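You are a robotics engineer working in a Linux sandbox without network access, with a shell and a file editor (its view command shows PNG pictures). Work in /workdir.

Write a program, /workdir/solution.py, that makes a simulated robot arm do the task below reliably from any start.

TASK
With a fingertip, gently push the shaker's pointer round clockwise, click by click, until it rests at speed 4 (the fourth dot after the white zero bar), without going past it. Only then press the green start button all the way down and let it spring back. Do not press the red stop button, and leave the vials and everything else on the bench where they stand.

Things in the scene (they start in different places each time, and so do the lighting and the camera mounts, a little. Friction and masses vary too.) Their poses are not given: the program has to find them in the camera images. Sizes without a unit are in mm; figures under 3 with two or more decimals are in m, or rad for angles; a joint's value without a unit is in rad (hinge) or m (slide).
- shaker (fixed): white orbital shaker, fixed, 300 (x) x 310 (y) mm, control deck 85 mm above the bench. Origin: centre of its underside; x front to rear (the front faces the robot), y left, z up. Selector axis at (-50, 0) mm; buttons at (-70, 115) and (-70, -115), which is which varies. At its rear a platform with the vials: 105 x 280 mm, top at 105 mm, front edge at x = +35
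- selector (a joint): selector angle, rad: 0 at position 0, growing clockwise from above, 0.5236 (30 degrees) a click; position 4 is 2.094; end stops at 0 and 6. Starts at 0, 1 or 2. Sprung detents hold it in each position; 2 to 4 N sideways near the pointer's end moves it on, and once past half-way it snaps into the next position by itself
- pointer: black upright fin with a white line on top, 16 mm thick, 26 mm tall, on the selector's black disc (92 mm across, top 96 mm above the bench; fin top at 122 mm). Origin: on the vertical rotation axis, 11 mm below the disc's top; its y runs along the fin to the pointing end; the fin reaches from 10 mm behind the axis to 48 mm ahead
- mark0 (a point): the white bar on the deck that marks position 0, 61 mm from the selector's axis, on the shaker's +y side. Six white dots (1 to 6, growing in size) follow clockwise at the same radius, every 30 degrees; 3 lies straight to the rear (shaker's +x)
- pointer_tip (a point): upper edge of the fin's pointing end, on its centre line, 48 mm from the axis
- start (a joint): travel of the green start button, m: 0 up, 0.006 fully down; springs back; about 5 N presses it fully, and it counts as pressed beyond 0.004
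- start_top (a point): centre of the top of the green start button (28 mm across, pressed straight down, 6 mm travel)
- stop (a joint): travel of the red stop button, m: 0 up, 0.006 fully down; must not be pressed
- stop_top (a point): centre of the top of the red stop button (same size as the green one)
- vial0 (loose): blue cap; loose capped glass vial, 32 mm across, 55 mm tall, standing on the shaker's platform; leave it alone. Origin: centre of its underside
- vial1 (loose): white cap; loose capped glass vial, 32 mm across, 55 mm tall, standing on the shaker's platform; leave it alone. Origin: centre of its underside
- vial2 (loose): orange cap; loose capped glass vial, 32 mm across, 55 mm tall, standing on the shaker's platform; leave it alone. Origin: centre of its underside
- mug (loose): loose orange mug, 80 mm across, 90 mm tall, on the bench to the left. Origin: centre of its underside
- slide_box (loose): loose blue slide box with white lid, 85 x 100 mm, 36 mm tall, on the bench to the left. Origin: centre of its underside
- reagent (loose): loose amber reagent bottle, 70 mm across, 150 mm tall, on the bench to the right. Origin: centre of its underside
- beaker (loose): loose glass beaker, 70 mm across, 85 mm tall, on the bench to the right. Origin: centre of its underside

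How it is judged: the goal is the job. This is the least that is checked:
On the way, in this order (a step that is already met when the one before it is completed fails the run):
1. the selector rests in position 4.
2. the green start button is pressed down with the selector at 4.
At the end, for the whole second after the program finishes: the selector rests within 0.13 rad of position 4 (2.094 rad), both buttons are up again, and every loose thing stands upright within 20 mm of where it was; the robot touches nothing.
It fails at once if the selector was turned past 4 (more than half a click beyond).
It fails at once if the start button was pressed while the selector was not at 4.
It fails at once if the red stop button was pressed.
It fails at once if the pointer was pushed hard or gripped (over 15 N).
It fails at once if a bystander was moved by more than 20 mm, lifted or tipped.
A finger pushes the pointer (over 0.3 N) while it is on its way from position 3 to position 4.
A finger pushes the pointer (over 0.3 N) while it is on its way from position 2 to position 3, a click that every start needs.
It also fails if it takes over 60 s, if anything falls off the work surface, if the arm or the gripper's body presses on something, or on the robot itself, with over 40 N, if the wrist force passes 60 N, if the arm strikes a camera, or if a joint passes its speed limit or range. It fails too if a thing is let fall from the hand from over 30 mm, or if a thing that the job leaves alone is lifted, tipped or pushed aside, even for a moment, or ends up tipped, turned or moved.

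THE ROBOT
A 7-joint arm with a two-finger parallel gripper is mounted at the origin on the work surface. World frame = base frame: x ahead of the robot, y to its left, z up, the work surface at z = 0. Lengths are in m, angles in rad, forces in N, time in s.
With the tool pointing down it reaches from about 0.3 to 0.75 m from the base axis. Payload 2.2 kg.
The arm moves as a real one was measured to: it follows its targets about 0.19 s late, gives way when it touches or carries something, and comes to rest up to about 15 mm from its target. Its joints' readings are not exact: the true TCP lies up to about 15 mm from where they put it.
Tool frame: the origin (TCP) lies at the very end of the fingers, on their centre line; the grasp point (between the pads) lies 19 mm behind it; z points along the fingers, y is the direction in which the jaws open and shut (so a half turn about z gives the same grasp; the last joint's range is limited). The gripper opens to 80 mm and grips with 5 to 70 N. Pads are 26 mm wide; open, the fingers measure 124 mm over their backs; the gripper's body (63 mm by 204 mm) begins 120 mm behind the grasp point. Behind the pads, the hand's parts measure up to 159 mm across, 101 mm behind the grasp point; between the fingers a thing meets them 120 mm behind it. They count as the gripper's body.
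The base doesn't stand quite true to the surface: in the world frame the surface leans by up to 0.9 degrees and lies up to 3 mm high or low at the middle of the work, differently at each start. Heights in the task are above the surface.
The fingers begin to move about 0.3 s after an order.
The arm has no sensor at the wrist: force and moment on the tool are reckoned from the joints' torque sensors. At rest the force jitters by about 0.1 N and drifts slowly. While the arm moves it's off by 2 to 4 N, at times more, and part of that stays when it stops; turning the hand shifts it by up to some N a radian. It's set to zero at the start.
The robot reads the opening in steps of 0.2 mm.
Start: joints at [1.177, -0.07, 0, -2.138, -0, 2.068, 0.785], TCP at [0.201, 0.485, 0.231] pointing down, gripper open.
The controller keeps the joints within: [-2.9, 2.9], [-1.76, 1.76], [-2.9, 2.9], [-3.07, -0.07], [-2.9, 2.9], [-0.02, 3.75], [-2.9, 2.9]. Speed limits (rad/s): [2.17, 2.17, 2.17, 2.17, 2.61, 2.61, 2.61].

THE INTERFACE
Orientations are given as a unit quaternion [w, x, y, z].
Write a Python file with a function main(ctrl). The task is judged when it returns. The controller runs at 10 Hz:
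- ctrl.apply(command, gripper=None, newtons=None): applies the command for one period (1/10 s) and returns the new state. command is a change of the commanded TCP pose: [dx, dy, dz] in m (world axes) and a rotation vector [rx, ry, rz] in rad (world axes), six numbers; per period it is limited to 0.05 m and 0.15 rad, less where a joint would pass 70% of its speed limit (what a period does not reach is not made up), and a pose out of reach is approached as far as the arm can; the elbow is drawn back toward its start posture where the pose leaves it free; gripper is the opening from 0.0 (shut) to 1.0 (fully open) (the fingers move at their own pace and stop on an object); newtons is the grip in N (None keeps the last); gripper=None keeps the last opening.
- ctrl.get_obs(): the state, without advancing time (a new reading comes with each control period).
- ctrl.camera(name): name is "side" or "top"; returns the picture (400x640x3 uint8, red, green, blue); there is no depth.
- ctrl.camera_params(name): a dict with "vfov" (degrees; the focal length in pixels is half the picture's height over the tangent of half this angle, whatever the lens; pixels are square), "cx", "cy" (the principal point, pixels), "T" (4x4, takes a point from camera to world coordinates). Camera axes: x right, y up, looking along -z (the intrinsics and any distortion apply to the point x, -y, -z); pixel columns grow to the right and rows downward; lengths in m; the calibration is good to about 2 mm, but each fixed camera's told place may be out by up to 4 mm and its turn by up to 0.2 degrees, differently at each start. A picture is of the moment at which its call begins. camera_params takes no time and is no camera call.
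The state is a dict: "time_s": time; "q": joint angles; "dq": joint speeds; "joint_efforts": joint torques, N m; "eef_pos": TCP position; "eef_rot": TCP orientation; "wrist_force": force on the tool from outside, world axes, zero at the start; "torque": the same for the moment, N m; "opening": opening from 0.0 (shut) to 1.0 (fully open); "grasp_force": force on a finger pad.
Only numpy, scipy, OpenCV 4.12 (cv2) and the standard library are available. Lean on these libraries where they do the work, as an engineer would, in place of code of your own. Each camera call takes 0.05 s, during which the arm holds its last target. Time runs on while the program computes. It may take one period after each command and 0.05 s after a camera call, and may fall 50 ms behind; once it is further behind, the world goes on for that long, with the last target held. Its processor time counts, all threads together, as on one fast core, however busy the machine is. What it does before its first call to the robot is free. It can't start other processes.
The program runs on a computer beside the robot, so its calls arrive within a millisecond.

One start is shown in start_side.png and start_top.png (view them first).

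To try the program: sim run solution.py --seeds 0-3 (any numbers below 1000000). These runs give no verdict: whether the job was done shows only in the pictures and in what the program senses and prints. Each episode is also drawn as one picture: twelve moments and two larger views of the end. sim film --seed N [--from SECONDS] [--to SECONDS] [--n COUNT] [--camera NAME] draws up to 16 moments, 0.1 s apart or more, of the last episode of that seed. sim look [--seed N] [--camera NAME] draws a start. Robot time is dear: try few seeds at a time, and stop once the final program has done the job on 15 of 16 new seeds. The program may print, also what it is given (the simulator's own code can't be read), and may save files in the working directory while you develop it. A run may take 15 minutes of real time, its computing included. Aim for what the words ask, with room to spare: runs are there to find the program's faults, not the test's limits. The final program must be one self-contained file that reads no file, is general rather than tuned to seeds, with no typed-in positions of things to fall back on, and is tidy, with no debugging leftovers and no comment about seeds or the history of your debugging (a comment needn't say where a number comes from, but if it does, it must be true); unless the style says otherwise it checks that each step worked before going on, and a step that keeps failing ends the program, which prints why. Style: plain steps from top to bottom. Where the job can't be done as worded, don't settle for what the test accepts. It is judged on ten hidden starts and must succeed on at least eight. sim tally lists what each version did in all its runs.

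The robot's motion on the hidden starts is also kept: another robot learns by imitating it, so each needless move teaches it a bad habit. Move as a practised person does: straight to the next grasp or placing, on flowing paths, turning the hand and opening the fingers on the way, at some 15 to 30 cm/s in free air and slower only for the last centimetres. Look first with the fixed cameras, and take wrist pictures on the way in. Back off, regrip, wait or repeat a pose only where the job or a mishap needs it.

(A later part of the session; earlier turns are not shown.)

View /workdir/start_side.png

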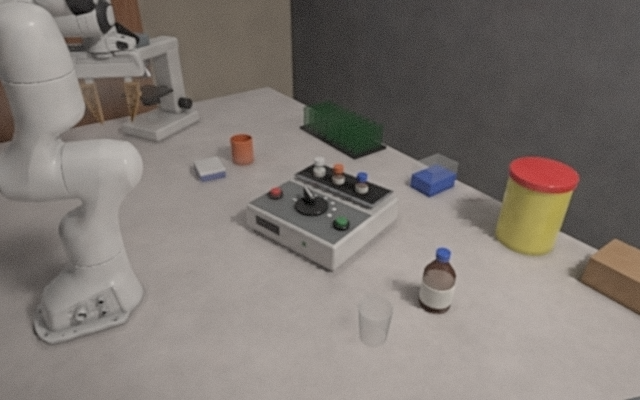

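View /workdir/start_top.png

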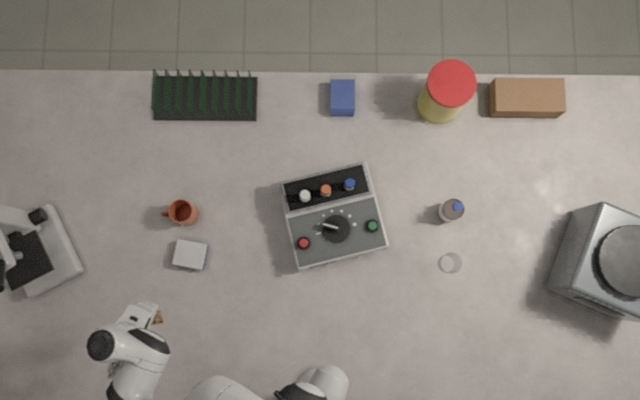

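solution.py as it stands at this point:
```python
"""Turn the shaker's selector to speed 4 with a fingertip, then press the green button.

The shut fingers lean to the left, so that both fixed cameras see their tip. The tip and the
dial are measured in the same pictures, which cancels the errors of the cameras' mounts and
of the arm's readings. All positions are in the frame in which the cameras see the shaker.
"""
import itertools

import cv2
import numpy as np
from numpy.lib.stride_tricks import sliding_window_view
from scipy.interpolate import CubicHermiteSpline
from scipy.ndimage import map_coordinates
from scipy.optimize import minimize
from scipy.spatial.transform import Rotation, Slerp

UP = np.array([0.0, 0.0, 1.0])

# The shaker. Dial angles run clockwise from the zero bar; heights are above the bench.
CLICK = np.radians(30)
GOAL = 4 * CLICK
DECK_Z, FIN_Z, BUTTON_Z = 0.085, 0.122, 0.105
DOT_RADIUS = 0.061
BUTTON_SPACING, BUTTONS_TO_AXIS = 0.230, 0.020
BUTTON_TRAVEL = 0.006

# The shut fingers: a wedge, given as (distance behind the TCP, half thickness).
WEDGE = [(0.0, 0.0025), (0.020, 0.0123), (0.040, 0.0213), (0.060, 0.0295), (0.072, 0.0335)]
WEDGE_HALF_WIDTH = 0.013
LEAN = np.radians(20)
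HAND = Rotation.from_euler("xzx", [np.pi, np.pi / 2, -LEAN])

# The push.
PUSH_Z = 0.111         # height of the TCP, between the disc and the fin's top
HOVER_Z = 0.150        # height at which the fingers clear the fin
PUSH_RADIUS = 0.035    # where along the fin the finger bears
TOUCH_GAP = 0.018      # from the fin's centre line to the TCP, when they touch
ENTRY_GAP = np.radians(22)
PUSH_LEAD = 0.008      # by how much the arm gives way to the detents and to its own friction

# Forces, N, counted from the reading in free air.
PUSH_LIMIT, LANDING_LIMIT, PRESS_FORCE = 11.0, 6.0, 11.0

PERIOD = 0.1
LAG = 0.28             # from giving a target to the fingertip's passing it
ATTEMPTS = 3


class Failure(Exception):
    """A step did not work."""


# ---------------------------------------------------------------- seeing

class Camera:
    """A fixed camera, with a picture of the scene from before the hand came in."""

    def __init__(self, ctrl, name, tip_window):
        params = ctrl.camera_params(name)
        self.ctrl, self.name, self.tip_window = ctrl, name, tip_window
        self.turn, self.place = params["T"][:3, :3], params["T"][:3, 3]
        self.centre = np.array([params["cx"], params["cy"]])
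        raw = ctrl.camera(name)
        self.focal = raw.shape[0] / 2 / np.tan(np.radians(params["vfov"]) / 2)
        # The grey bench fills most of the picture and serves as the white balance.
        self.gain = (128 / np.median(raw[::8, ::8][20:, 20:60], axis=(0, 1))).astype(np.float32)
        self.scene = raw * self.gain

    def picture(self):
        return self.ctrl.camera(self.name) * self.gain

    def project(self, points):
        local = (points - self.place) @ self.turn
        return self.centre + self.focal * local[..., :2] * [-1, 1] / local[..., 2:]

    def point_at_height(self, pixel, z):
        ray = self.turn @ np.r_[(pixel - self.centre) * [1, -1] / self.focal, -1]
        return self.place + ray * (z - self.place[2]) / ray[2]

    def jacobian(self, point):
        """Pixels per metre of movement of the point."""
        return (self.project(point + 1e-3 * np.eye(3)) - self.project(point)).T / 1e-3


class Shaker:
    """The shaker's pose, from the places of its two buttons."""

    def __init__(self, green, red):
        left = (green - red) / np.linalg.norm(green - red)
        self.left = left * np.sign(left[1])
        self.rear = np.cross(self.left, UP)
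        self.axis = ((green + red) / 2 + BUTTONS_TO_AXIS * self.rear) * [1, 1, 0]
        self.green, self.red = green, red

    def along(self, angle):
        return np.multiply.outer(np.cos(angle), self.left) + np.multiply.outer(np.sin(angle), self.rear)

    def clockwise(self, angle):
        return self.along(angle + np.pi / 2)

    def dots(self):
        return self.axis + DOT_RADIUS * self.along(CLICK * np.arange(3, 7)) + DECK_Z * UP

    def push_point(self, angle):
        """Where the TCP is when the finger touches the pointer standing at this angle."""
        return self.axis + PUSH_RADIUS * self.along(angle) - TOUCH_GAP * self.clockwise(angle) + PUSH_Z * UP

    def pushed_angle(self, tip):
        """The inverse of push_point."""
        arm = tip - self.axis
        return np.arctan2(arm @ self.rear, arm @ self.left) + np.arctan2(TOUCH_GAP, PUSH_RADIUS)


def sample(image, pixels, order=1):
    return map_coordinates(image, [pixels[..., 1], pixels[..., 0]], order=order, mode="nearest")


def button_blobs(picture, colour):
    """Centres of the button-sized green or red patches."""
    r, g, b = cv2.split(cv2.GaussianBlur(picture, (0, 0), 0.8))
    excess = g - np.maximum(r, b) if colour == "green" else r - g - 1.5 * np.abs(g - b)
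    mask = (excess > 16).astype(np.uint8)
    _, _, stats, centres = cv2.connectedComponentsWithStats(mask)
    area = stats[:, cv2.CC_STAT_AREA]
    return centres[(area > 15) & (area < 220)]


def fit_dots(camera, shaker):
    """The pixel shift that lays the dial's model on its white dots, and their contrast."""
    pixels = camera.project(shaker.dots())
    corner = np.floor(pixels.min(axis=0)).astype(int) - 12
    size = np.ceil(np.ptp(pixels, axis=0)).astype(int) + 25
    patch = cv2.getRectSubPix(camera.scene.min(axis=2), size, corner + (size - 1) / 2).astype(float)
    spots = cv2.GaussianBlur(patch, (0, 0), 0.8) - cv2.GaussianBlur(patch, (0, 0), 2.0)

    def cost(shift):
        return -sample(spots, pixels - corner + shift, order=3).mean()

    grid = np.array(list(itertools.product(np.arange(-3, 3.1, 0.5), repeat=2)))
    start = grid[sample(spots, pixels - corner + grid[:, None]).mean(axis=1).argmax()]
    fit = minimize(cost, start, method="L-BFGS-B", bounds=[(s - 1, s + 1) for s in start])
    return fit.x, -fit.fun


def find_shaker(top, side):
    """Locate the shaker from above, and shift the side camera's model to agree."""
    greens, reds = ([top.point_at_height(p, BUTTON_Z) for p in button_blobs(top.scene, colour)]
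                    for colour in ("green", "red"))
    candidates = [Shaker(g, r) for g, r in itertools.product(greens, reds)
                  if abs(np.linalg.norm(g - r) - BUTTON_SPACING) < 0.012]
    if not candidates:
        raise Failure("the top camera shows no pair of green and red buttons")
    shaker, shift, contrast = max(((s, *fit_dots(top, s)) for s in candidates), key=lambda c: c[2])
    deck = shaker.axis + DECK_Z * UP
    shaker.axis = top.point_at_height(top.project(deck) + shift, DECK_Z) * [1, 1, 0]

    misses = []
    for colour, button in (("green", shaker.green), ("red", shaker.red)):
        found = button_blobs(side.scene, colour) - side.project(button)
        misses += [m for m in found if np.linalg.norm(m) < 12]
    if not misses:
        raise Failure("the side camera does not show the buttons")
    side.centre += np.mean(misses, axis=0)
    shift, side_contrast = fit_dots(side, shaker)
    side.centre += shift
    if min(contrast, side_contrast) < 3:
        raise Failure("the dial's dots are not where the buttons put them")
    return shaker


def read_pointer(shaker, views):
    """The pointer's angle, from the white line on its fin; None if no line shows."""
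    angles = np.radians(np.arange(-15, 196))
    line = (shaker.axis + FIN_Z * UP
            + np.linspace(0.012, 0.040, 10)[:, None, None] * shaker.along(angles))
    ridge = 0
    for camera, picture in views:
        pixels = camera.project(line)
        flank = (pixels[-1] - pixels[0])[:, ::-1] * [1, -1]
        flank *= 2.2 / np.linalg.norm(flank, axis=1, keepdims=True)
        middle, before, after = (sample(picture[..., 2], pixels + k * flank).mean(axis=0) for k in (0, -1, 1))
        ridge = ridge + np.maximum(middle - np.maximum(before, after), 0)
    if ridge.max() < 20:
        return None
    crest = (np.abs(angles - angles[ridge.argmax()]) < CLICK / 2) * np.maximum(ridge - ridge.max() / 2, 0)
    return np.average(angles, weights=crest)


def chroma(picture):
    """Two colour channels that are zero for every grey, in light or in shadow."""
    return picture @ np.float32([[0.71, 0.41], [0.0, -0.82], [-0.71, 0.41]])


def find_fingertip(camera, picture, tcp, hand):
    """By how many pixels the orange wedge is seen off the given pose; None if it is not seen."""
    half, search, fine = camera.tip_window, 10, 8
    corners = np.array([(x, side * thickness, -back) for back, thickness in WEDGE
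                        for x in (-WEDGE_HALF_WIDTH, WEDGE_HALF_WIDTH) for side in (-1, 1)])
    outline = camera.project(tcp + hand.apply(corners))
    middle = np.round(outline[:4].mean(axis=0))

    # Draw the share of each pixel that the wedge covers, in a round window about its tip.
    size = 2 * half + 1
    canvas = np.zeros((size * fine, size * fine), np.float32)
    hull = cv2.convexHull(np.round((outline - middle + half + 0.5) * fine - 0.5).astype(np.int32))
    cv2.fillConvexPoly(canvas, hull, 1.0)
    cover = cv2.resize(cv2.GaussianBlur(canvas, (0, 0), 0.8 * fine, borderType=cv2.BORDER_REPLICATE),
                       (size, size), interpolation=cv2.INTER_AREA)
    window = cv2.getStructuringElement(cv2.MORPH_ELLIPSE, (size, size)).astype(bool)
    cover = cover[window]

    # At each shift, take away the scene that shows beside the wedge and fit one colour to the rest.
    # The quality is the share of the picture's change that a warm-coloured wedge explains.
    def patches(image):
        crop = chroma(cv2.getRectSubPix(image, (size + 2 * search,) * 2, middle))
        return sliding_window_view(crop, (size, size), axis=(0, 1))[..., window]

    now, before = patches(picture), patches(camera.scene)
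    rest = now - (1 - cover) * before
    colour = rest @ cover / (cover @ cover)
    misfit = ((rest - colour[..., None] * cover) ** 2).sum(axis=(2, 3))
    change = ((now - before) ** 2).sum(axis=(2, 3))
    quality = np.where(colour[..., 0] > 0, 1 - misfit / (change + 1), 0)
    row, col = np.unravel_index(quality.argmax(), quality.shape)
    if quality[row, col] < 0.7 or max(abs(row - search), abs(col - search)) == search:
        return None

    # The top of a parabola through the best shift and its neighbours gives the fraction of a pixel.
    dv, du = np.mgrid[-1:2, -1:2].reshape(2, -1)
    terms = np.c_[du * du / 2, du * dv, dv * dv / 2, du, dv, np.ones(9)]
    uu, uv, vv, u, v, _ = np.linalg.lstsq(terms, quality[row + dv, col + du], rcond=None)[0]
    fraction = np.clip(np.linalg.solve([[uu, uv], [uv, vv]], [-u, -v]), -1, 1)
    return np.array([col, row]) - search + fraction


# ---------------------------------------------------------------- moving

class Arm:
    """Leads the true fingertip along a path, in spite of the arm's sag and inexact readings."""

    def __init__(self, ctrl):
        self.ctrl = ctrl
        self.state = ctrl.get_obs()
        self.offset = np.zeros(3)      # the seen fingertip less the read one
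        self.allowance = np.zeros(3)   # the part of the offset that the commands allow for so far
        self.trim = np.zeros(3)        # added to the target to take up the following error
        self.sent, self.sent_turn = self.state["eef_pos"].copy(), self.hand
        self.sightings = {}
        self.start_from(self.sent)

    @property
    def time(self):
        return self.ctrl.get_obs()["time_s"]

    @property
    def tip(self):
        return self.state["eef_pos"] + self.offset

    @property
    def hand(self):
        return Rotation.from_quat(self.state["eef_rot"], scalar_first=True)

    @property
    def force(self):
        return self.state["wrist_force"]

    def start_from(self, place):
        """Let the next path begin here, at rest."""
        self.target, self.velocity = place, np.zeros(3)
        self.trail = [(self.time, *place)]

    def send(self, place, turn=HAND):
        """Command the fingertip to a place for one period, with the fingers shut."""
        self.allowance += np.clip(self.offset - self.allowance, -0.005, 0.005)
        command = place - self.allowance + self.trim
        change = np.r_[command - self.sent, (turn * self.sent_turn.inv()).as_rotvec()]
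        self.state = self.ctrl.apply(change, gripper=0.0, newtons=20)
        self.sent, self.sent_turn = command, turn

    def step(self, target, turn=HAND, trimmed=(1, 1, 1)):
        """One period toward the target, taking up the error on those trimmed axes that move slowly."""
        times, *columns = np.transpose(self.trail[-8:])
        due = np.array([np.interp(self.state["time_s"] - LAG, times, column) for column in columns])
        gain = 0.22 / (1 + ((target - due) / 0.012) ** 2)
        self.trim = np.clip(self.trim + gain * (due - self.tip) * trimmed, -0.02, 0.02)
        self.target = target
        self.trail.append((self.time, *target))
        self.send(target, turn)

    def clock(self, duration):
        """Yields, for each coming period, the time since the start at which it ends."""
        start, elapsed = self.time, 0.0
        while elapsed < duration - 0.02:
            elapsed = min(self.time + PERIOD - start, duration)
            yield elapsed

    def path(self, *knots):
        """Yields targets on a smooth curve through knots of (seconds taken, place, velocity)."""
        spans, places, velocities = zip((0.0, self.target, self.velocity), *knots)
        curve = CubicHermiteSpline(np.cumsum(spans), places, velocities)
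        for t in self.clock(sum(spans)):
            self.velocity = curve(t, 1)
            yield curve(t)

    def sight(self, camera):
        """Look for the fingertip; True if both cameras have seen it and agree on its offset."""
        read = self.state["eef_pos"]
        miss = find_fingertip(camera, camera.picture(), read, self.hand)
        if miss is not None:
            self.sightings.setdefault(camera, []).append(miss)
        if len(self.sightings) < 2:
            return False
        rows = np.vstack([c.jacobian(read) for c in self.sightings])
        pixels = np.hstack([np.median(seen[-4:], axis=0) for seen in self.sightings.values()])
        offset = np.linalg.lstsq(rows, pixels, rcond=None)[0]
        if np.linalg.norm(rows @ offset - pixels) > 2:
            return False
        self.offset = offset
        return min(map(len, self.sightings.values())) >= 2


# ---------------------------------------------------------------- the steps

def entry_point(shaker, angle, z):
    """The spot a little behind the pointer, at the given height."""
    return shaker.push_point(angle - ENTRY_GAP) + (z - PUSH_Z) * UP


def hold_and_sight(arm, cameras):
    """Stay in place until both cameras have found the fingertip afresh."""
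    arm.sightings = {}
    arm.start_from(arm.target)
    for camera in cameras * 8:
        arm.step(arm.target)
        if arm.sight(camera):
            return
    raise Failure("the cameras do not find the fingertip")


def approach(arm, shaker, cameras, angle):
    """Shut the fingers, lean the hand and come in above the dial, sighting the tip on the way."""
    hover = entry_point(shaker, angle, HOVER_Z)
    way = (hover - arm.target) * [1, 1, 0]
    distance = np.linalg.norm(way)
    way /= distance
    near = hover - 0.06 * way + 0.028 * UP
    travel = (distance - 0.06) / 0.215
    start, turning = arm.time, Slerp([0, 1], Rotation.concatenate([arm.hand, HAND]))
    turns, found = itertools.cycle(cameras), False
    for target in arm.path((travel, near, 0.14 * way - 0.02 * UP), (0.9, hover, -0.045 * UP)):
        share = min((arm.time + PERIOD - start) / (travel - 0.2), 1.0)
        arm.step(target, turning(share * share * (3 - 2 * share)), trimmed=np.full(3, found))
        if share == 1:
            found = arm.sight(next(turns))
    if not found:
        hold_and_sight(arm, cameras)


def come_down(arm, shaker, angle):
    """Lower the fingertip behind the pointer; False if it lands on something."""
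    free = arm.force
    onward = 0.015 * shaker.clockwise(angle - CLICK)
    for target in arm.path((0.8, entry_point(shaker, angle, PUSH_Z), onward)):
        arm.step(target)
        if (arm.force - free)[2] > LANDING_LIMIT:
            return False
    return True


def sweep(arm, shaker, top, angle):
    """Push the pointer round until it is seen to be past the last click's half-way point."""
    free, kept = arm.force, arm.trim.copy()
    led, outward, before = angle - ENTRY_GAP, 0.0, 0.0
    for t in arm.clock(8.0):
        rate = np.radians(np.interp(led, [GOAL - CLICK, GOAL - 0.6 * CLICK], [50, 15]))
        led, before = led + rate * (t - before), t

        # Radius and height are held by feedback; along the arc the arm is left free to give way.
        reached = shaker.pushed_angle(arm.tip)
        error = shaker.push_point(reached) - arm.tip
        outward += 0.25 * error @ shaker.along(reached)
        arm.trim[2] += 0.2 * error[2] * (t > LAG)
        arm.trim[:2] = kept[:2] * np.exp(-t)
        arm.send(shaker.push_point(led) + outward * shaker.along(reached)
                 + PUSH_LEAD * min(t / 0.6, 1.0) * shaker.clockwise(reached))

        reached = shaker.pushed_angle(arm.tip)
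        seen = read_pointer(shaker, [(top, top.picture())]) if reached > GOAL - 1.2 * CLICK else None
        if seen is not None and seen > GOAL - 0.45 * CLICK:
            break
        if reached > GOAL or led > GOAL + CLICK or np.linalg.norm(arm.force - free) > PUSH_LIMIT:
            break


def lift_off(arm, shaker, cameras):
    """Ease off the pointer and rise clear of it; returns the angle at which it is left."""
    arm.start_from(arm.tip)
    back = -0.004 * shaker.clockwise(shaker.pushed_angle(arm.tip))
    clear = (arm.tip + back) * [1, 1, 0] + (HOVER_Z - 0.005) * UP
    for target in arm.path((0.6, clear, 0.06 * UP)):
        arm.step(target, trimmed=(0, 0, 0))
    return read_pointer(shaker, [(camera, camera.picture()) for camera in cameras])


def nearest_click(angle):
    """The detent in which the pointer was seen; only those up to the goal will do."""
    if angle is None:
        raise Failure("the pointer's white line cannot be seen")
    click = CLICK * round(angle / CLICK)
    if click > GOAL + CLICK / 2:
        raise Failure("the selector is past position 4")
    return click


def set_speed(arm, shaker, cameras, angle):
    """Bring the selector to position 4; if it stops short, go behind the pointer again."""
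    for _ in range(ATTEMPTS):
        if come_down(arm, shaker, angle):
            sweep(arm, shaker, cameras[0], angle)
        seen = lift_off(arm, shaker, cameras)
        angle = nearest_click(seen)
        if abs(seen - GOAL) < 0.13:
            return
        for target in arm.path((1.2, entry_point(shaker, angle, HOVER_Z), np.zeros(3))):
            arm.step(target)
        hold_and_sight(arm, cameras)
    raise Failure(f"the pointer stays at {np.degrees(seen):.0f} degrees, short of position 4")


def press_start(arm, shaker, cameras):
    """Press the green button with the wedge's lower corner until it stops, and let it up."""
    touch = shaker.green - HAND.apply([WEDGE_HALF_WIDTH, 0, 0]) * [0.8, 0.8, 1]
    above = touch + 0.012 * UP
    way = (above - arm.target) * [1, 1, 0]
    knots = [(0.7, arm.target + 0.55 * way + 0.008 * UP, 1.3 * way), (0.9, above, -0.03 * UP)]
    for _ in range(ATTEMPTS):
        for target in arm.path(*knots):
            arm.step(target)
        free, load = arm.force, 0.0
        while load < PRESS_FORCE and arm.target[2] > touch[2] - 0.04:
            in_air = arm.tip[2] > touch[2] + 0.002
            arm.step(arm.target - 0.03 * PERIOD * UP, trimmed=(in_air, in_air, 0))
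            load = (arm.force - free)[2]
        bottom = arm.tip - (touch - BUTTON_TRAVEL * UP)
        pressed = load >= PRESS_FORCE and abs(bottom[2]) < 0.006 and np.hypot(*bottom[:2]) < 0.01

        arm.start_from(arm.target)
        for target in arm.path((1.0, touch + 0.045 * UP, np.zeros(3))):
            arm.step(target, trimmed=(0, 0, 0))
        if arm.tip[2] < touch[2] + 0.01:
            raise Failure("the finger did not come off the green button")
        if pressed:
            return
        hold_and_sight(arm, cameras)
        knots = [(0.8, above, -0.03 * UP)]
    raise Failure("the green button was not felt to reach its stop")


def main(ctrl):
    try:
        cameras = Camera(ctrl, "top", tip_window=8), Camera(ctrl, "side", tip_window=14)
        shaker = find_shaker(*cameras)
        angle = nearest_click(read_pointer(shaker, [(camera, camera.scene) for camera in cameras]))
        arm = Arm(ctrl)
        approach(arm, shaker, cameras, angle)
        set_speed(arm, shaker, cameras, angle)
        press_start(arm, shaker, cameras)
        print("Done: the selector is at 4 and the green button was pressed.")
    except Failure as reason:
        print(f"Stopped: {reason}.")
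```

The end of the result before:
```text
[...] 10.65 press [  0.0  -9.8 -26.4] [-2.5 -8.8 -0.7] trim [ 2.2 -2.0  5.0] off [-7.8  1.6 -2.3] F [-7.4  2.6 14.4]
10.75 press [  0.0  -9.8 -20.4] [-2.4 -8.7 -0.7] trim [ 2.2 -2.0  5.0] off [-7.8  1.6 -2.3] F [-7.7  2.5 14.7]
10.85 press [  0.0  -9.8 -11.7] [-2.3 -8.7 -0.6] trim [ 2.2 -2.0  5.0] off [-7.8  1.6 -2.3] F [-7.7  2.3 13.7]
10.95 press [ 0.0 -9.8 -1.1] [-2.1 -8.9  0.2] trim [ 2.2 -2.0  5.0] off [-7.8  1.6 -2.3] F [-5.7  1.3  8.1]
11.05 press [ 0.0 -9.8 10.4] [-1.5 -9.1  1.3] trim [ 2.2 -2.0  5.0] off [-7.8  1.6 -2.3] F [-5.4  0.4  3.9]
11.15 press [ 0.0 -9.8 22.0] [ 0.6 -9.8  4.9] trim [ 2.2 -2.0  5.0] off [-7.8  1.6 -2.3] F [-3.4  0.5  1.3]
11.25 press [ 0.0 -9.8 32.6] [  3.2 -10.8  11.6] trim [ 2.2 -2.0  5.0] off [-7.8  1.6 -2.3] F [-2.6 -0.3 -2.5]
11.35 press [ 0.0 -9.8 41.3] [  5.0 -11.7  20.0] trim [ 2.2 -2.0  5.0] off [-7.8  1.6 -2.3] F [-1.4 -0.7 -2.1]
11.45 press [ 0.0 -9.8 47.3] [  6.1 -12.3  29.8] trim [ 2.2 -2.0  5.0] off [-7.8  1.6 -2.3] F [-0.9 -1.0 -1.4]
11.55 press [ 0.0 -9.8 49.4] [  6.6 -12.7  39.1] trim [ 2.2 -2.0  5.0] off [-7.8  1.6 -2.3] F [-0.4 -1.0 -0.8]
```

```bash
cd /workdir; python3 - <<'E'
s=open('solution.py').read()
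a=s.index('def press_start');b=s.index('def main')
s=s[:a]+'''def push_down(arm, touch):
    """Go down until the finger stalls under load; True if that is at the end of the button's travel."""
    free = arm.force
    while arm.target[2] > touch[2] - 0.045:
        height = arm.tip[2]
        in_air = height > touch[2] + 0.002
        arm.step(arm.target - 0.03 * PERIOD * UP, trimmed=(in_air, in_air, 0))
        if (arm.force - free)[2] > PRESS_FORCE and height - arm.tip[2] < 0.0008:
            miss = arm.tip - (touch - BUTTON_TRAVEL * UP)
            return abs(miss[2]) < 0.006 and np.hypot(*miss[:2]) < 0.01
    return False


def press_start(arm, shaker, cameras):
    """Press the green button with the wedge's lower corner, and let it spring back."""
    touch = shaker.green - HAND.apply([WEDGE_HALF_WIDTH, 0, 0]) * [0.8, 0.8, 1]
    above = touch + 0.012 * UP
    way = (above - arm.target) * [1, 1, 0]
    knots = [(0.7, arm.target + 0.55 * way + 0.004 * UP, 1.3 * way), (0.9, above, -0.03 * UP)]
    for _ in range(ATTEMPTS):
        for target in arm.path(*knots):
            arm.step(target)
        pressed = push_down(arm, touch)
        arm.start_from(arm.target)
        for target in arm.path((1.0, touch + 0.045 * UP, np.zeros(3))):
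            arm.step(target, trimmed=(0, 0, 0))
        if arm.tip[2] < touch[2] + 0.01:
            raise Failure("the finger did not come off the green button")
        if pressed:
            return
        hold_and_sight(arm, cameras)
        knots = [(0.8, above, -0.03 * UP)]
    raise Failure("the green button was not felt to reach its stop")


'''+s[b:]
s=s.replace('''    def along(self, angle):
''','''    def along(self, angle):
        """The direction in which the pointer points at this angle."""
''').replace('''    def dots(self):
''','''    def dots(self):
        """Dots 3 to 6, the large ones, which the fin does not hide at the start."""
''').replace("        self.ctrl, self.name, self.tip_window = ctrl, name, tip_window\n","        self.ctrl, self.name = ctrl, name\n        self.tip_window = tip_window   # radius, in pixels, of the fingertip's part that is matched\n").replace("short of position 4\")","not at position 4\")")
open('solution.py','w').write(s)
E
cat solution.py; sim run solution.py --seeds 100-107
```

```text
"""Turn the shaker's selector to speed 4 with a fingertip, then press the green button.

The shut fingers lean to the left, so that both fixed cameras see their tip. The tip and the
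dial are measured in the same pictures, which cancels the errors of the cameras' mounts and
of the arm's readings. All positions are in the frame in which the cameras see the shaker.
"""
import itertools

import cv2
import numpy as np
from numpy.lib.stride_tricks import sliding_window_view
from scipy.interpolate import CubicHermiteSpline
from scipy.ndimage import map_coordinates
from scipy.optimize import minimize
from scipy.spatial.transform import Rotation, Slerp

UP = np.array([0.0, 0.0, 1.0])

# The shaker. Dial angles run clockwise from the zero bar; heights are above the bench.
CLICK = np.radians(30)
GOAL = 4 * CLICK
DECK_Z, FIN_Z, BUTTON_Z = 0.085, 0.122, 0.105
DOT_RADIUS = 0.061
BUTTON_SPACING, BUTTONS_TO_AXIS = 0.230, 0.020
BUTTON_TRAVEL = 0.006

# The shut fingers: a wedge, given as (distance behind the TCP, half thickness).
WEDGE = [(0.0, 0.0025), (0.020, 0.0123), (0.040, 0.0213), (0.060, 0.0295), (0.072, 0.0335)]
WEDGE_HALF_WIDTH = 0.013
LEAN = np.radians(20)
HAND = Rotation.from_euler("xzx", [np.pi, np.pi / 2, -LEAN])

# The push.
PUSH_Z = 0.111         # height of the TCP, between the disc and the fin's top
HOVER_Z = 0.150        # height at which the fingers clear the fin
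PUSH_RADIUS = 0.035    # where along the fin the finger bears
TOUCH_GAP = 0.018      # from the fin's centre line to the TCP, when they touch
ENTRY_GAP = np.radians(22)
PUSH_LEAD = 0.008      # by how much the arm gives way to the detents and to its own friction

# Forces, N, counted from the reading in free air.
PUSH_LIMIT, LANDING_LIMIT, PRESS_FORCE = 11.0, 6.0, 11.0

PERIOD = 0.1
LAG = 0.28             # from giving a target to the fingertip's passing it
ATTEMPTS = 3


class Failure(Exception):
    """A step did not work."""


# ---------------------------------------------------------------- seeing

class Camera:
    """A fixed camera, with a picture of the scene from before the hand came in."""

    def __init__(self, ctrl, name, tip_window):
        params = ctrl.camera_params(name)
        self.ctrl, self.name = ctrl, name
        self.tip_window = tip_window   # radius, in pixels, of the fingertip's part that is matched
        self.turn, self.place = params["T"][:3, :3], params["T"][:3, 3]
        self.centre = np.array([params["cx"], params["cy"]])
        raw = ctrl.camera(name)
        self.focal = raw.shape[0] / 2 / np.tan(np.radians(params["vfov"]) / 2)
        # The grey bench fills most of the picture and serves as the white balance.
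        self.gain = (128 / np.median(raw[::8, ::8][20:, 20:60], axis=(0, 1))).astype(np.float32)
        self.scene = raw * self.gain

    def picture(self):
        return self.ctrl.camera(self.name) * self.gain

    def project(self, points):
        local = (points - self.place) @ self.turn
        return self.centre + self.focal * local[..., :2] * [-1, 1] / local[..., 2:]

    def point_at_height(self, pixel, z):
        ray = self.turn @ np.r_[(pixel - self.centre) * [1, -1] / self.focal, -1]
        return self.place + ray * (z - self.place[2]) / ray[2]

    def jacobian(self, point):
        """Pixels per metre of movement of the point."""
        return (self.project(point + 1e-3 * np.eye(3)) - self.project(point)).T / 1e-3


class Shaker:
    """The shaker's pose, from the places of its two buttons."""

    def __init__(self, green, red):
        left = (green - red) / np.linalg.norm(green - red)
        self.left = left * np.sign(left[1])
        self.rear = np.cross(self.left, UP)
        self.axis = ((green + red) / 2 + BUTTONS_TO_AXIS * self.rear) * [1, 1, 0]
        self.green, self.red = green, red

    def along(self, angle):
        """The direction in which the pointer points at this angle."""
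        return np.multiply.outer(np.cos(angle), self.left) + np.multiply.outer(np.sin(angle), self.rear)

    def clockwise(self, angle):
        return self.along(angle + np.pi / 2)

    def dots(self):
        """Dots 3 to 6, the large ones, which the fin does not hide at the start."""
        return self.axis + DOT_RADIUS * self.along(CLICK * np.arange(3, 7)) + DECK_Z * UP

    def push_point(self, angle):
        """Where the TCP is when the finger touches the pointer standing at this angle."""
        return self.axis + PUSH_RADIUS * self.along(angle) - TOUCH_GAP * self.clockwise(angle) + PUSH_Z * UP

    def pushed_angle(self, tip):
        """The inverse of push_point."""
        arm = tip - self.axis
        return np.arctan2(arm @ self.rear, arm @ self.left) + np.arctan2(TOUCH_GAP, PUSH_RADIUS)


def sample(image, pixels, order=1):
    return map_coordinates(image, [pixels[..., 1], pixels[..., 0]], order=order, mode="nearest")


def button_blobs(picture, colour):
    """Centres of the button-sized green or red patches."""
    r, g, b = cv2.split(cv2.GaussianBlur(picture, (0, 0), 0.8))
    excess = g - np.maximum(r, b) if colour == "green" else r - g - 1.5 * np.abs(g - b)
    mask = (excess > 16).astype(np.uint8)
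    _, _, stats, centres = cv2.connectedComponentsWithStats(mask)
    area = stats[:, cv2.CC_STAT_AREA]
    return centres[(area > 15) & (area < 220)]


def fit_dots(camera, shaker):
    """The pixel shift that lays the dial's model on its white dots, and their contrast."""
    pixels = camera.project(shaker.dots())
    corner = np.floor(pixels.min(axis=0)).astype(int) - 12
    size = np.ceil(np.ptp(pixels, axis=0)).astype(int) + 25
    patch = cv2.getRectSubPix(camera.scene.min(axis=2), size, corner + (size - 1) / 2).astype(float)
    spots = cv2.GaussianBlur(patch, (0, 0), 0.8) - cv2.GaussianBlur(patch, (0, 0), 2.0)

    def cost(shift):
        return -sample(spots, pixels - corner + shift, order=3).mean()

    grid = np.array(list(itertools.product(np.arange(-3, 3.1, 0.5), repeat=2)))
    start = grid[sample(spots, pixels - corner + grid[:, None]).mean(axis=1).argmax()]
    fit = minimize(cost, start, method="L-BFGS-B", bounds=[(s - 1, s + 1) for s in start])
    return fit.x, -fit.fun


def find_shaker(top, side):
    """Locate the shaker from above, and shift the side camera's model to agree."""
    greens, reds = ([top.point_at_height(p, BUTTON_Z) for p in button_blobs(top.scene, colour)]
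                    for colour in ("green", "red"))
    candidates = [Shaker(g, r) for g, r in itertools.product(greens, reds)
                  if abs(np.linalg.norm(g - r) - BUTTON_SPACING) < 0.012]
    if not candidates:
        raise Failure("the top camera shows no pair of green and red buttons")
    shaker, shift, contrast = max(((s, *fit_dots(top, s)) for s in candidates), key=lambda c: c[2])
    deck = shaker.axis + DECK_Z * UP
    shaker.axis = top.point_at_height(top.project(deck) + shift, DECK_Z) * [1, 1, 0]

    misses = []
    for colour, button in (("green", shaker.green), ("red", shaker.red)):
        found = button_blobs(side.scene, colour) - side.project(button)
        misses += [m for m in found if np.linalg.norm(m) < 12]
    if not misses:
        raise Failure("the side camera does not show the buttons")
    side.centre += np.mean(misses, axis=0)
    shift, side_contrast = fit_dots(side, shaker)
    side.centre += shift
    if min(contrast, side_contrast) < 3:
        raise Failure("the dial's dots are not where the buttons put them")
    return shaker


def read_pointer(shaker, views):
    """The pointer's angle, from the white line on its fin; None if no line shows."""
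    angles = np.radians(np.arange(-15, 196))
    line = (shaker.axis + FIN_Z * UP
            + np.linspace(0.012, 0.040, 10)[:, None, None] * shaker.along(angles))
    ridge = 0
    for camera, picture in views:
        pixels = camera.project(line)
        flank = (pixels[-1] - pixels[0])[:, ::-1] * [1, -1]
        flank *= 2.2 / np.linalg.norm(flank, axis=1, keepdims=True)
        middle, before, after = (sample(picture[..., 2], pixels + k * flank).mean(axis=0) for k in (0, -1, 1))
        ridge = ridge + np.maximum(middle - np.maximum(before, after), 0)
    if ridge.max() < 20:
        return None
    crest = (np.abs(angles - angles[ridge.argmax()]) < CLICK / 2) * np.maximum(ridge - ridge.max() / 2, 0)
    return np.average(angles, weights=crest)


def chroma(picture):
    """Two colour channels that are zero for every grey, in light or in shadow."""
    return picture @ np.float32([[0.71, 0.41], [0.0, -0.82], [-0.71, 0.41]])


def find_fingertip(camera, picture, tcp, hand):
    """By how many pixels the orange wedge is seen off the given pose; None if it is not seen."""
    half, search, fine = camera.tip_window, 10, 8
    corners = np.array([(x, side * thickness, -back) for back, thickness in WEDGE
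                        for x in (-WEDGE_HALF_WIDTH, WEDGE_HALF_WIDTH) for side in (-1, 1)])
    outline = camera.project(tcp + hand.apply(corners))
    middle = np.round(outline[:4].mean(axis=0))

    # Draw the share of each pixel that the wedge covers, in a round window about its tip.
    size = 2 * half + 1
    canvas = np.zeros((size * fine, size * fine), np.float32)
    hull = cv2.convexHull(np.round((outline - middle + half + 0.5) * fine - 0.5).astype(np.int32))
    cv2.fillConvexPoly(canvas, hull, 1.0)
    cover = cv2.resize(cv2.GaussianBlur(canvas, (0, 0), 0.8 * fine, borderType=cv2.BORDER_REPLICATE),
                       (size, size), interpolation=cv2.INTER_AREA)
    window = cv2.getStructuringElement(cv2.MORPH_ELLIPSE, (size, size)).astype(bool)
    cover = cover[window]

    # At each shift, take away the scene that shows beside the wedge and fit one colour to the rest.
    # The quality is the share of the picture's change that a warm-coloured wedge explains.
    def patches(image):
        crop = chroma(cv2.getRectSubPix(image, (size + 2 * search,) * 2, middle))
        return sliding_window_view(crop, (size, size), axis=(0, 1))[..., window]

    now, before = patches(picture), patches(camera.scene)
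    rest = now - (1 - cover) * before
    colour = rest @ cover / (cover @ cover)
    misfit = ((rest - colour[..., None] * cover) ** 2).sum(axis=(2, 3))
    change = ((now - before) ** 2).sum(axis=(2, 3))
    quality = np.where(colour[..., 0] > 0, 1 - misfit / (change + 1), 0)
    row, col = np.unravel_index(quality.argmax(), quality.shape)
    if quality[row, col] < 0.7 or max(abs(row - search), abs(col - search)) == search:
        return None

    # The top of a parabola through the best shift and its neighbours gives the fraction of a pixel.
    dv, du = np.mgrid[-1:2, -1:2].reshape(2, -1)
    terms = np.c_[du * du / 2, du * dv, dv * dv / 2, du, dv, np.ones(9)]
    uu, uv, vv, u, v, _ = np.linalg.lstsq(terms, quality[row + dv, col + du], rcond=None)[0]
    fraction = np.clip(np.linalg.solve([[uu, uv], [uv, vv]], [-u, -v]), -1, 1)
    return np.array([col, row]) - search + fraction


# ---------------------------------------------------------------- moving

class Arm:
    """Leads the true fingertip along a path, in spite of the arm's sag and inexact readings."""

    def __init__(self, ctrl):
        self.ctrl = ctrl
        self.state = ctrl.get_obs()
        self.offset = np.zeros(3)      # the seen fingertip less the read one
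        self.allowance = np.zeros(3)   # the part of the offset that the commands allow for so far
        self.trim = np.zeros(3)        # added to the target to take up the following error
        self.sent, self.sent_turn = self.state["eef_pos"].copy(), self.hand
        self.sightings = {}
        self.start_from(self.sent)

    @property
    def time(self):
        return self.ctrl.get_obs()["time_s"]

    @property
    def tip(self):
        return self.state["eef_pos"] + self.offset

    @property
    def hand(self):
        return Rotation.from_quat(self.state["eef_rot"], scalar_first=True)

    @property
    def force(self):
        return self.state["wrist_force"]

    def start_from(self, place):
        """Let the next path begin here, at rest."""
        self.target, self.velocity = place, np.zeros(3)
        self.trail = [(self.time, *place)]

    def send(self, place, turn=HAND):
        """Command the fingertip to a place for one period, with the fingers shut."""
        self.allowance += np.clip(self.offset - self.allowance, -0.005, 0.005)
        command = place - self.allowance + self.trim
        change = np.r_[command - self.sent, (turn * self.sent_turn.inv()).as_rotvec()]
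        self.state = self.ctrl.apply(change, gripper=0.0, newtons=20)
        self.sent, self.sent_turn = command, turn

    def step(self, target, turn=HAND, trimmed=(1, 1, 1)):
        """One period toward the target, taking up the error on those trimmed axes that move slowly."""
        times, *columns = np.transpose(self.trail[-8:])
        due = np.array([np.interp(self.state["time_s"] - LAG, times, column) for column in columns])
        gain = 0.22 / (1 + ((target - due) / 0.012) ** 2)
        self.trim = np.clip(self.trim + gain * (due - self.tip) * trimmed, -0.02, 0.02)
        self.target = target
        self.trail.append((self.time, *target))
        self.send(target, turn)

    def clock(self, duration):
        """Yields, for each coming period, the time since the start at which it ends."""
        start, elapsed = self.time, 0.0
        while elapsed < duration - 0.02:
            elapsed = min(self.time + PERIOD - start, duration)
            yield elapsed

    def path(self, *knots):
        """Yields targets on a smooth curve through knots of (seconds taken, place, velocity)."""
        spans, places, velocities = zip((0.0, self.target, self.velocity), *knots)
        curve = CubicHermiteSpline(np.cumsum(spans), places, velocities)
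        for t in self.clock(sum(spans)):
            self.velocity = curve(t, 1)
            yield curve(t)

    def sight(self, camera):
        """Look for the fingertip; True if both cameras have seen it and agree on its offset."""
        read = self.state["eef_pos"]
        miss = find_fingertip(camera, camera.picture(), read, self.hand)
        if miss is not None:
            self.sightings.setdefault(camera, []).append(miss)
        if len(self.sightings) < 2:
            return False
        rows = np.vstack([c.jacobian(read) for c in self.sightings])
        pixels = np.hstack([np.median(seen[-4:], axis=0) for seen in self.sightings.values()])
        offset = np.linalg.lstsq(rows, pixels, rcond=None)[0]
        if np.linalg.norm(rows @ offset - pixels) > 2:
            return False
        self.offset = offset
        return min(map(len, self.sightings.values())) >= 2


# ---------------------------------------------------------------- the steps

def entry_point(shaker, angle, z):
    """The spot a little behind the pointer, at the given height."""
    return shaker.push_point(angle - ENTRY_GAP) + (z - PUSH_Z) * UP


def hold_and_sight(arm, cameras):
    """Stay in place until both cameras have found the fingertip afresh."""
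    arm.sightings = {}
    arm.start_from(arm.target)
    for camera in cameras * 8:
        arm.step(arm.target)
        if arm.sight(camera):
            return
    raise Failure("the cameras do not find the fingertip")


def approach(arm, shaker, cameras, angle):
    """Shut the fingers, lean the hand and come in above the dial, sighting the tip on the way."""
    hover = entry_point(shaker, angle, HOVER_Z)
    way = (hover - arm.target) * [1, 1, 0]
    distance = np.linalg.norm(way)
    way /= distance
    near = hover - 0.06 * way + 0.028 * UP
    travel = (distance - 0.06) / 0.215
    start, turning = arm.time, Slerp([0, 1], Rotation.concatenate([arm.hand, HAND]))
    turns, found = itertools.cycle(cameras), False
    for target in arm.path((travel, near, 0.14 * way - 0.02 * UP), (0.9, hover, -0.045 * UP)):
        share = min((arm.time + PERIOD - start) / (travel - 0.2), 1.0)
        arm.step(target, turning(share * share * (3 - 2 * share)), trimmed=np.full(3, found))
        if share == 1:
            found = arm.sight(next(turns))
    if not found:
        hold_and_sight(arm, cameras)


def come_down(arm, shaker, angle):
    """Lower the fingertip behind the pointer; False if it lands on something."""
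    free = arm.force
    onward = 0.015 * shaker.clockwise(angle - CLICK)
    for target in arm.path((0.8, entry_point(shaker, angle, PUSH_Z), onward)):
        arm.step(target)
        if (arm.force - free)[2] > LANDING_LIMIT:
            return False
    return True


def sweep(arm, shaker, top, angle):
    """Push the pointer round until it is seen to be past the last click's half-way point."""
    free, kept = arm.force, arm.trim.copy()
    led, outward, before = angle - ENTRY_GAP, 0.0, 0.0
    for t in arm.clock(8.0):
        rate = np.radians(np.interp(led, [GOAL - CLICK, GOAL - 0.6 * CLICK], [50, 15]))
        led, before = led + rate * (t - before), t

        # Radius and height are held by feedback; along the arc the arm is left free to give way.
        reached = shaker.pushed_angle(arm.tip)
        error = shaker.push_point(reached) - arm.tip
        outward += 0.25 * error @ shaker.along(reached)
        arm.trim[2] += 0.2 * error[2] * (t > LAG)
        arm.trim[:2] = kept[:2] * np.exp(-t)
        arm.send(shaker.push_point(led) + outward * shaker.along(reached)
                 + PUSH_LEAD * min(t / 0.6, 1.0) * shaker.clockwise(reached))

        reached = shaker.pushed_angle(arm.tip)
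        seen = read_pointer(shaker, [(top, top.picture())]) if reached > GOAL - 1.2 * CLICK else None
        if seen is not None and seen > GOAL - 0.45 * CLICK:
            break
        if reached > GOAL or led > GOAL + CLICK or np.linalg.norm(arm.force - free) > PUSH_LIMIT:
            break


def lift_off(arm, shaker, cameras):
    """Ease off the pointer and rise clear of it; returns the angle at which it is left."""
    arm.start_from(arm.tip)
    back = -0.004 * shaker.clockwise(shaker.pushed_angle(arm.tip))
    clear = (arm.tip + back) * [1, 1, 0] + (HOVER_Z - 0.005) * UP
    for target in arm.path((0.6, clear, 0.06 * UP)):
        arm.step(target, trimmed=(0, 0, 0))
    return read_pointer(shaker, [(camera, camera.picture()) for camera in cameras])


def nearest_click(angle):
    """The detent in which the pointer was seen; only those up to the goal will do."""
    if angle is None:
        raise Failure("the pointer's white line cannot be seen")
    click = CLICK * round(angle / CLICK)
    if click > GOAL + CLICK / 2:
        raise Failure("the selector is past position 4")
    return click


def set_speed(arm, shaker, cameras, angle):
    """Bring the selector to position 4; if it stops short, go behind the pointer again."""
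    for _ in range(ATTEMPTS):
        if come_down(arm, shaker, angle):
            sweep(arm, shaker, cameras[0], angle)
        seen = lift_off(arm, shaker, cameras)
        angle = nearest_click(seen)
        if abs(seen - GOAL) < 0.13:
            return
        for target in arm.path((1.2, entry_point(shaker, angle, HOVER_Z), np.zeros(3))):
            arm.step(target)
        hold_and_sight(arm, cameras)
    raise Failure(f"the pointer stays at {np.degrees(seen):.0f} degrees, not at position 4")


def push_down(arm, touch):
    """Go down until the finger stalls under load; True if that is at the end of the button's travel."""
    free = arm.force
    while arm.target[2] > touch[2] - 0.045:
        height = arm.tip[2]
        in_air = height > touch[2] + 0.002
        arm.step(arm.target - 0.03 * PERIOD * UP, trimmed=(in_air, in_air, 0))
        if (arm.force - free)[2] > PRESS_FORCE and height - arm.tip[2] < 0.0008:
            miss = arm.tip - (touch - BUTTON_TRAVEL * UP)
            return abs(miss[2]) < 0.006 and np.hypot(*miss[:2]) < 0.01
    return False


def press_start(arm, shaker, cameras):
    """Press the green button with the wedge's lower corner, and let it spring back."""
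    touch = shaker.green - HAND.apply([WEDGE_HALF_WIDTH, 0, 0]) * [0.8, 0.8, 1]
    above = touch + 0.012 * UP
    way = (above - arm.target) * [1, 1, 0]
    knots = [(0.7, arm.target + 0.55 * way + 0.004 * UP, 1.3 * way), (0.9, above, -0.03 * UP)]
    for _ in range(ATTEMPTS):
        for target in arm.path(*knots):
            arm.step(target)
        pressed = push_down(arm, touch)
        arm.start_from(arm.target)
        for target in arm.path((1.0, touch + 0.045 * UP, np.zeros(3))):
            arm.step(target, trimmed=(0, 0, 0))
        if arm.tip[2] < touch[2] + 0.01:
            raise Failure("the finger did not come off the green button")
        if pressed:
            return
        hold_and_sight(arm, cameras)
        knots = [(0.8, above, -0.03 * UP)]
    raise Failure("the green button was not felt to reach its stop")


def main(ctrl):
    try:
        cameras = Camera(ctrl, "top", tip_window=8), Camera(ctrl, "side", tip_window=14)
        shaker = find_shaker(*cameras)
        angle = nearest_click(read_pointer(shaker, [(camera, camera.scene) for camera in cameras]))
        arm = Arm(ctrl)
        approach(arm, shaker, cameras, angle)
        set_speed(arm, shaker, cameras, angle)
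        press_start(arm, shaker, cameras)
        print("Done: the selector is at 4 and the green button was pressed.")
    except Failure as reason:
        print(f"Stopped: {reason}.")
seed 100: ran (12.55 s)
  peaks (forces smoothed over 0.04 s; joint_speed as a share of its limit): {'wrist_N': 13.27, 'joint_speed': 0.24}
  printed:
    Done: the selector is at 4 and the green button was pressed.
seed 101: ran (12.65 s)
  peaks (forces smoothed over 0.04 s; joint_speed as a share of its limit): {'wrist_N': 13.55, 'joint_speed': 0.23}
  printed:
    Done: the selector is at 4 and the green button was pressed.
seed 102: ran (12.95 s)
  peaks (forces smoothed over 0.04 s; joint_speed as a share of its limit): {'wrist_N': 15.11, 'joint_speed': 0.24}
  printed:
    Done: the selector is at 4 and the green button was pressed.
seed 103: ran (13.15 s)
  peaks (forces smoothed over 0.04 s; joint_speed as a share of its limit): {'wrist_N': 11.86, 'joint_speed': 0.22}
  printed:
    Done: the selector is at 4 and the green button was pressed.
seed 104: ran (12.55 s)
  peaks (forces smoothed over 0.04 s; joint_speed as a share of its limit): {'wrist_N': 14.09, 'joint_speed': 0.24}
  printed:
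    Done: the selector is at 4 and the green button was pressed.
seed 105: ran (12.2 s)
  peaks (forces smoothed over 0.04 s; joint_speed as a share of its limit): {'wrist_N': 12.81, 'joint_speed': 0.25}
  printed:
    Done: the selector is at 4 and the green button was pressed.
seed 106: ran (12.65 s)
  peaks (forces smoothed over 0.04 s; joint_speed as a share of its limit): {'wrist_N': 14.49, 'joint_speed': 0.23}
  printed:
    Done: the selector is at 4 and the green button was pressed.
seed 107: ran (12.65 s)
  peaks (forces smoothed over 0.04 s; joint_speed as a share of its limit): {'wrist_N': 15.07, 'joint_speed': 0.23}
  printed:
    Done: the selector is at 4 and the green button was pressed.
seed 100 drawn, picture: /workdir/pics/film_28_100.png
seed 101 drawn, picture: /workdir/pics/film_28_101.png
seed 102 drawn, picture: /workdir/pics/film_28_102.png
seed 103 drawn, picture: /workdir/pics/film_28_103.png
seed 104 drawn, picture: /workdir/pics/film_28_104.png
seed 105 drawn, picture: /workdir/pics/film_28_105.png
seed 106 drawn, picture: /workdir/pics/film_28_106.png
seed 107 drawn, picture: /workdir/pics/film_28_107.png
8 run
```

```bash
cd /workdir; sim run solution.py --seeds 108-115 | grep -v drawn; sim tally; python3 - <<'E'
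import cv2,glob,numpy as np
T=[]
for s in range(100,116):
    im=cv2.imread(glob.glob(f'pics/film_*_{s}.png')[0])
    c=im[675+130:675+320,600+190:600+450]
    c=cv2.resize(c,None,fx=1.9,fy=1.9,interpolation=cv2.INTER_CUBIC);cv2.putText(c,str(s),(4,18),0,.6,(0,255,255),2);T.append(c)
cv2.imwrite('pics/ends.png',np.vstack([np.hstack(T[i:i+4]) for i in range(0,16,4)]))
E
```

View /workdir/pics/ends.png

```text
seed 108: ran (13.1 s)
  peaks (forces smoothed over 0.04 s; joint_speed as a share of its limit): {'wrist_N': 13.16, 'joint_speed': 0.24}
  printed:
    Done: the selector is at 4 and the green button was pressed.
seed 109: ran (12.85 s)
  peaks (forces smoothed over 0.04 s; joint_speed as a share of its limit): {'wrist_N': 11.88, 'joint_speed': 0.25}
  printed:
    Done: the selector is at 4 and the green button was pressed.
seed 110: ran (12.15 s)
  peaks (forces smoothed over 0.04 s; joint_speed as a share of its limit): {'wrist_N': 12.74, 'joint_speed': 0.24}
  printed:
    Done: the selector is at 4 and the green button was pressed.
seed 111: ran (12.9 s)
  peaks (forces smoothed over 0.04 s; joint_speed as a share of its limit): {'wrist_N': 14.76, 'joint_speed': 0.23}
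  printed:
    Done: the selector is at 4 and the green button was pressed.
seed 112: ran (11.9 s)
  peaks (forces smoothed over 0.04 s; joint_speed as a share of its limit): {'wrist_N': 13.56, 'joint_speed': 0.25}
  printed:
    Done: the selector is at 4 and the green button was pressed.
seed 113: ran (13.4 s)
  peaks (forces smoothed over 0.04 s; joint_speed as a share of its limit): {'wrist_N': 14.83, 'joint_speed': 0.22}
  printed:
    Done: the selector is at 4 and the green button was pressed.
seed 114: ran (13.55 s)
  peaks (forces smoothed over 0.04 s; joint_speed as a share of its limit): {'wrist_N': 13.18, 'joint_speed': 0.23}
  printed:
    Done: the selector is at 4 and the green button was pressed.
seed 115: ran (13.15 s)
  peaks (forces smoothed over 0.04 s; joint_speed as a share of its limit): {'wrist_N': 15.14, 'joint_speed': 0.24}
  printed:
    Done: the selector is at 4 and the green button was pressed.
8 run
version 1, grab.py: 6 runs, on seeds 0-5; peak wrist force 0 N, highest fall 0 mm, largest shift of a thing to be left alone 0 mm
version 2, ex1.py: 1 runs, on seeds 0; peak wrist force 1 N, highest fall 0 mm, largest shift of a thing to be left alone 0 mm
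version 3, dev.py: 1 runs, on seeds 0; peak wrist force 14 N, highest fall 0 mm, largest shift of a thing to be left alone 0 mm
version 4, dev.py: 3 runs, on seeds 1-3; peak wrist force 11 N, highest fall 0 mm, largest shift of a thing to be left alone 0 mm
version 5, dev.py: 6 runs, on seeds 4-9; peak wrist force 15 N, highest fall 0 mm, largest shift of a thing to be left alone 0 mm
version 6, dev.py: 2 runs, on seeds 10-11; peak wrist force 15 N, highest fall 0 mm, largest shift of a thing to be left alone 0 mm
version 7, devf.py: 1 runs, on seeds 12; peak wrist force 17 N, highest fall 0 mm, largest shift of a thing to be left alone 0 mm
version 8, solution.py as it stands: 16 runs, on seeds 100-115; peak wrist force 15 N, highest fall 0 mm, largest shift of a thing to be left alone 0 mm
```

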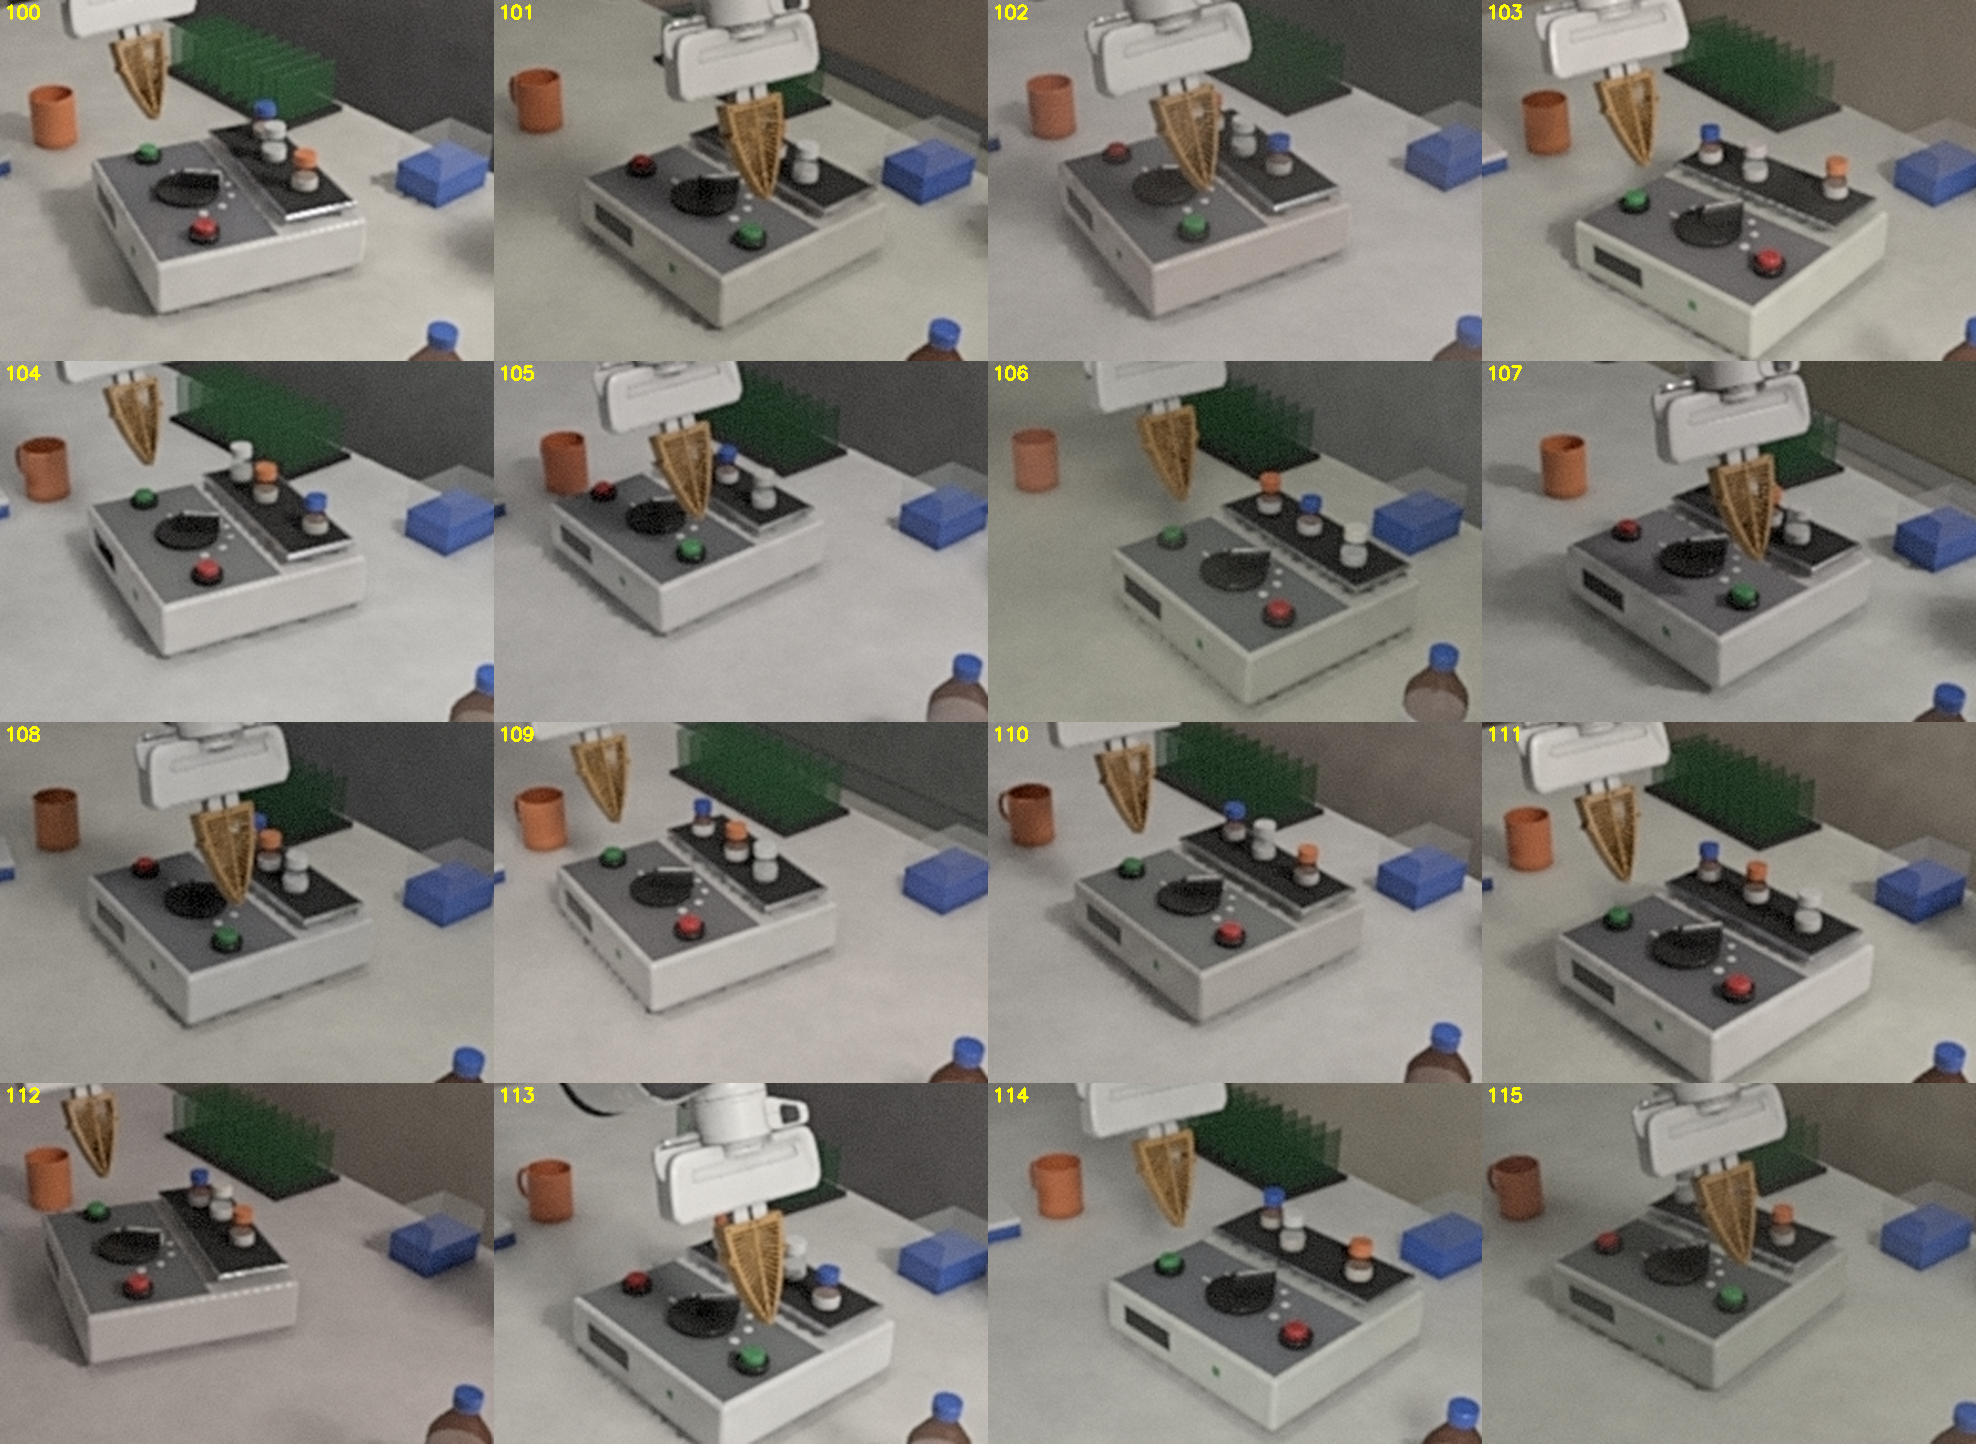

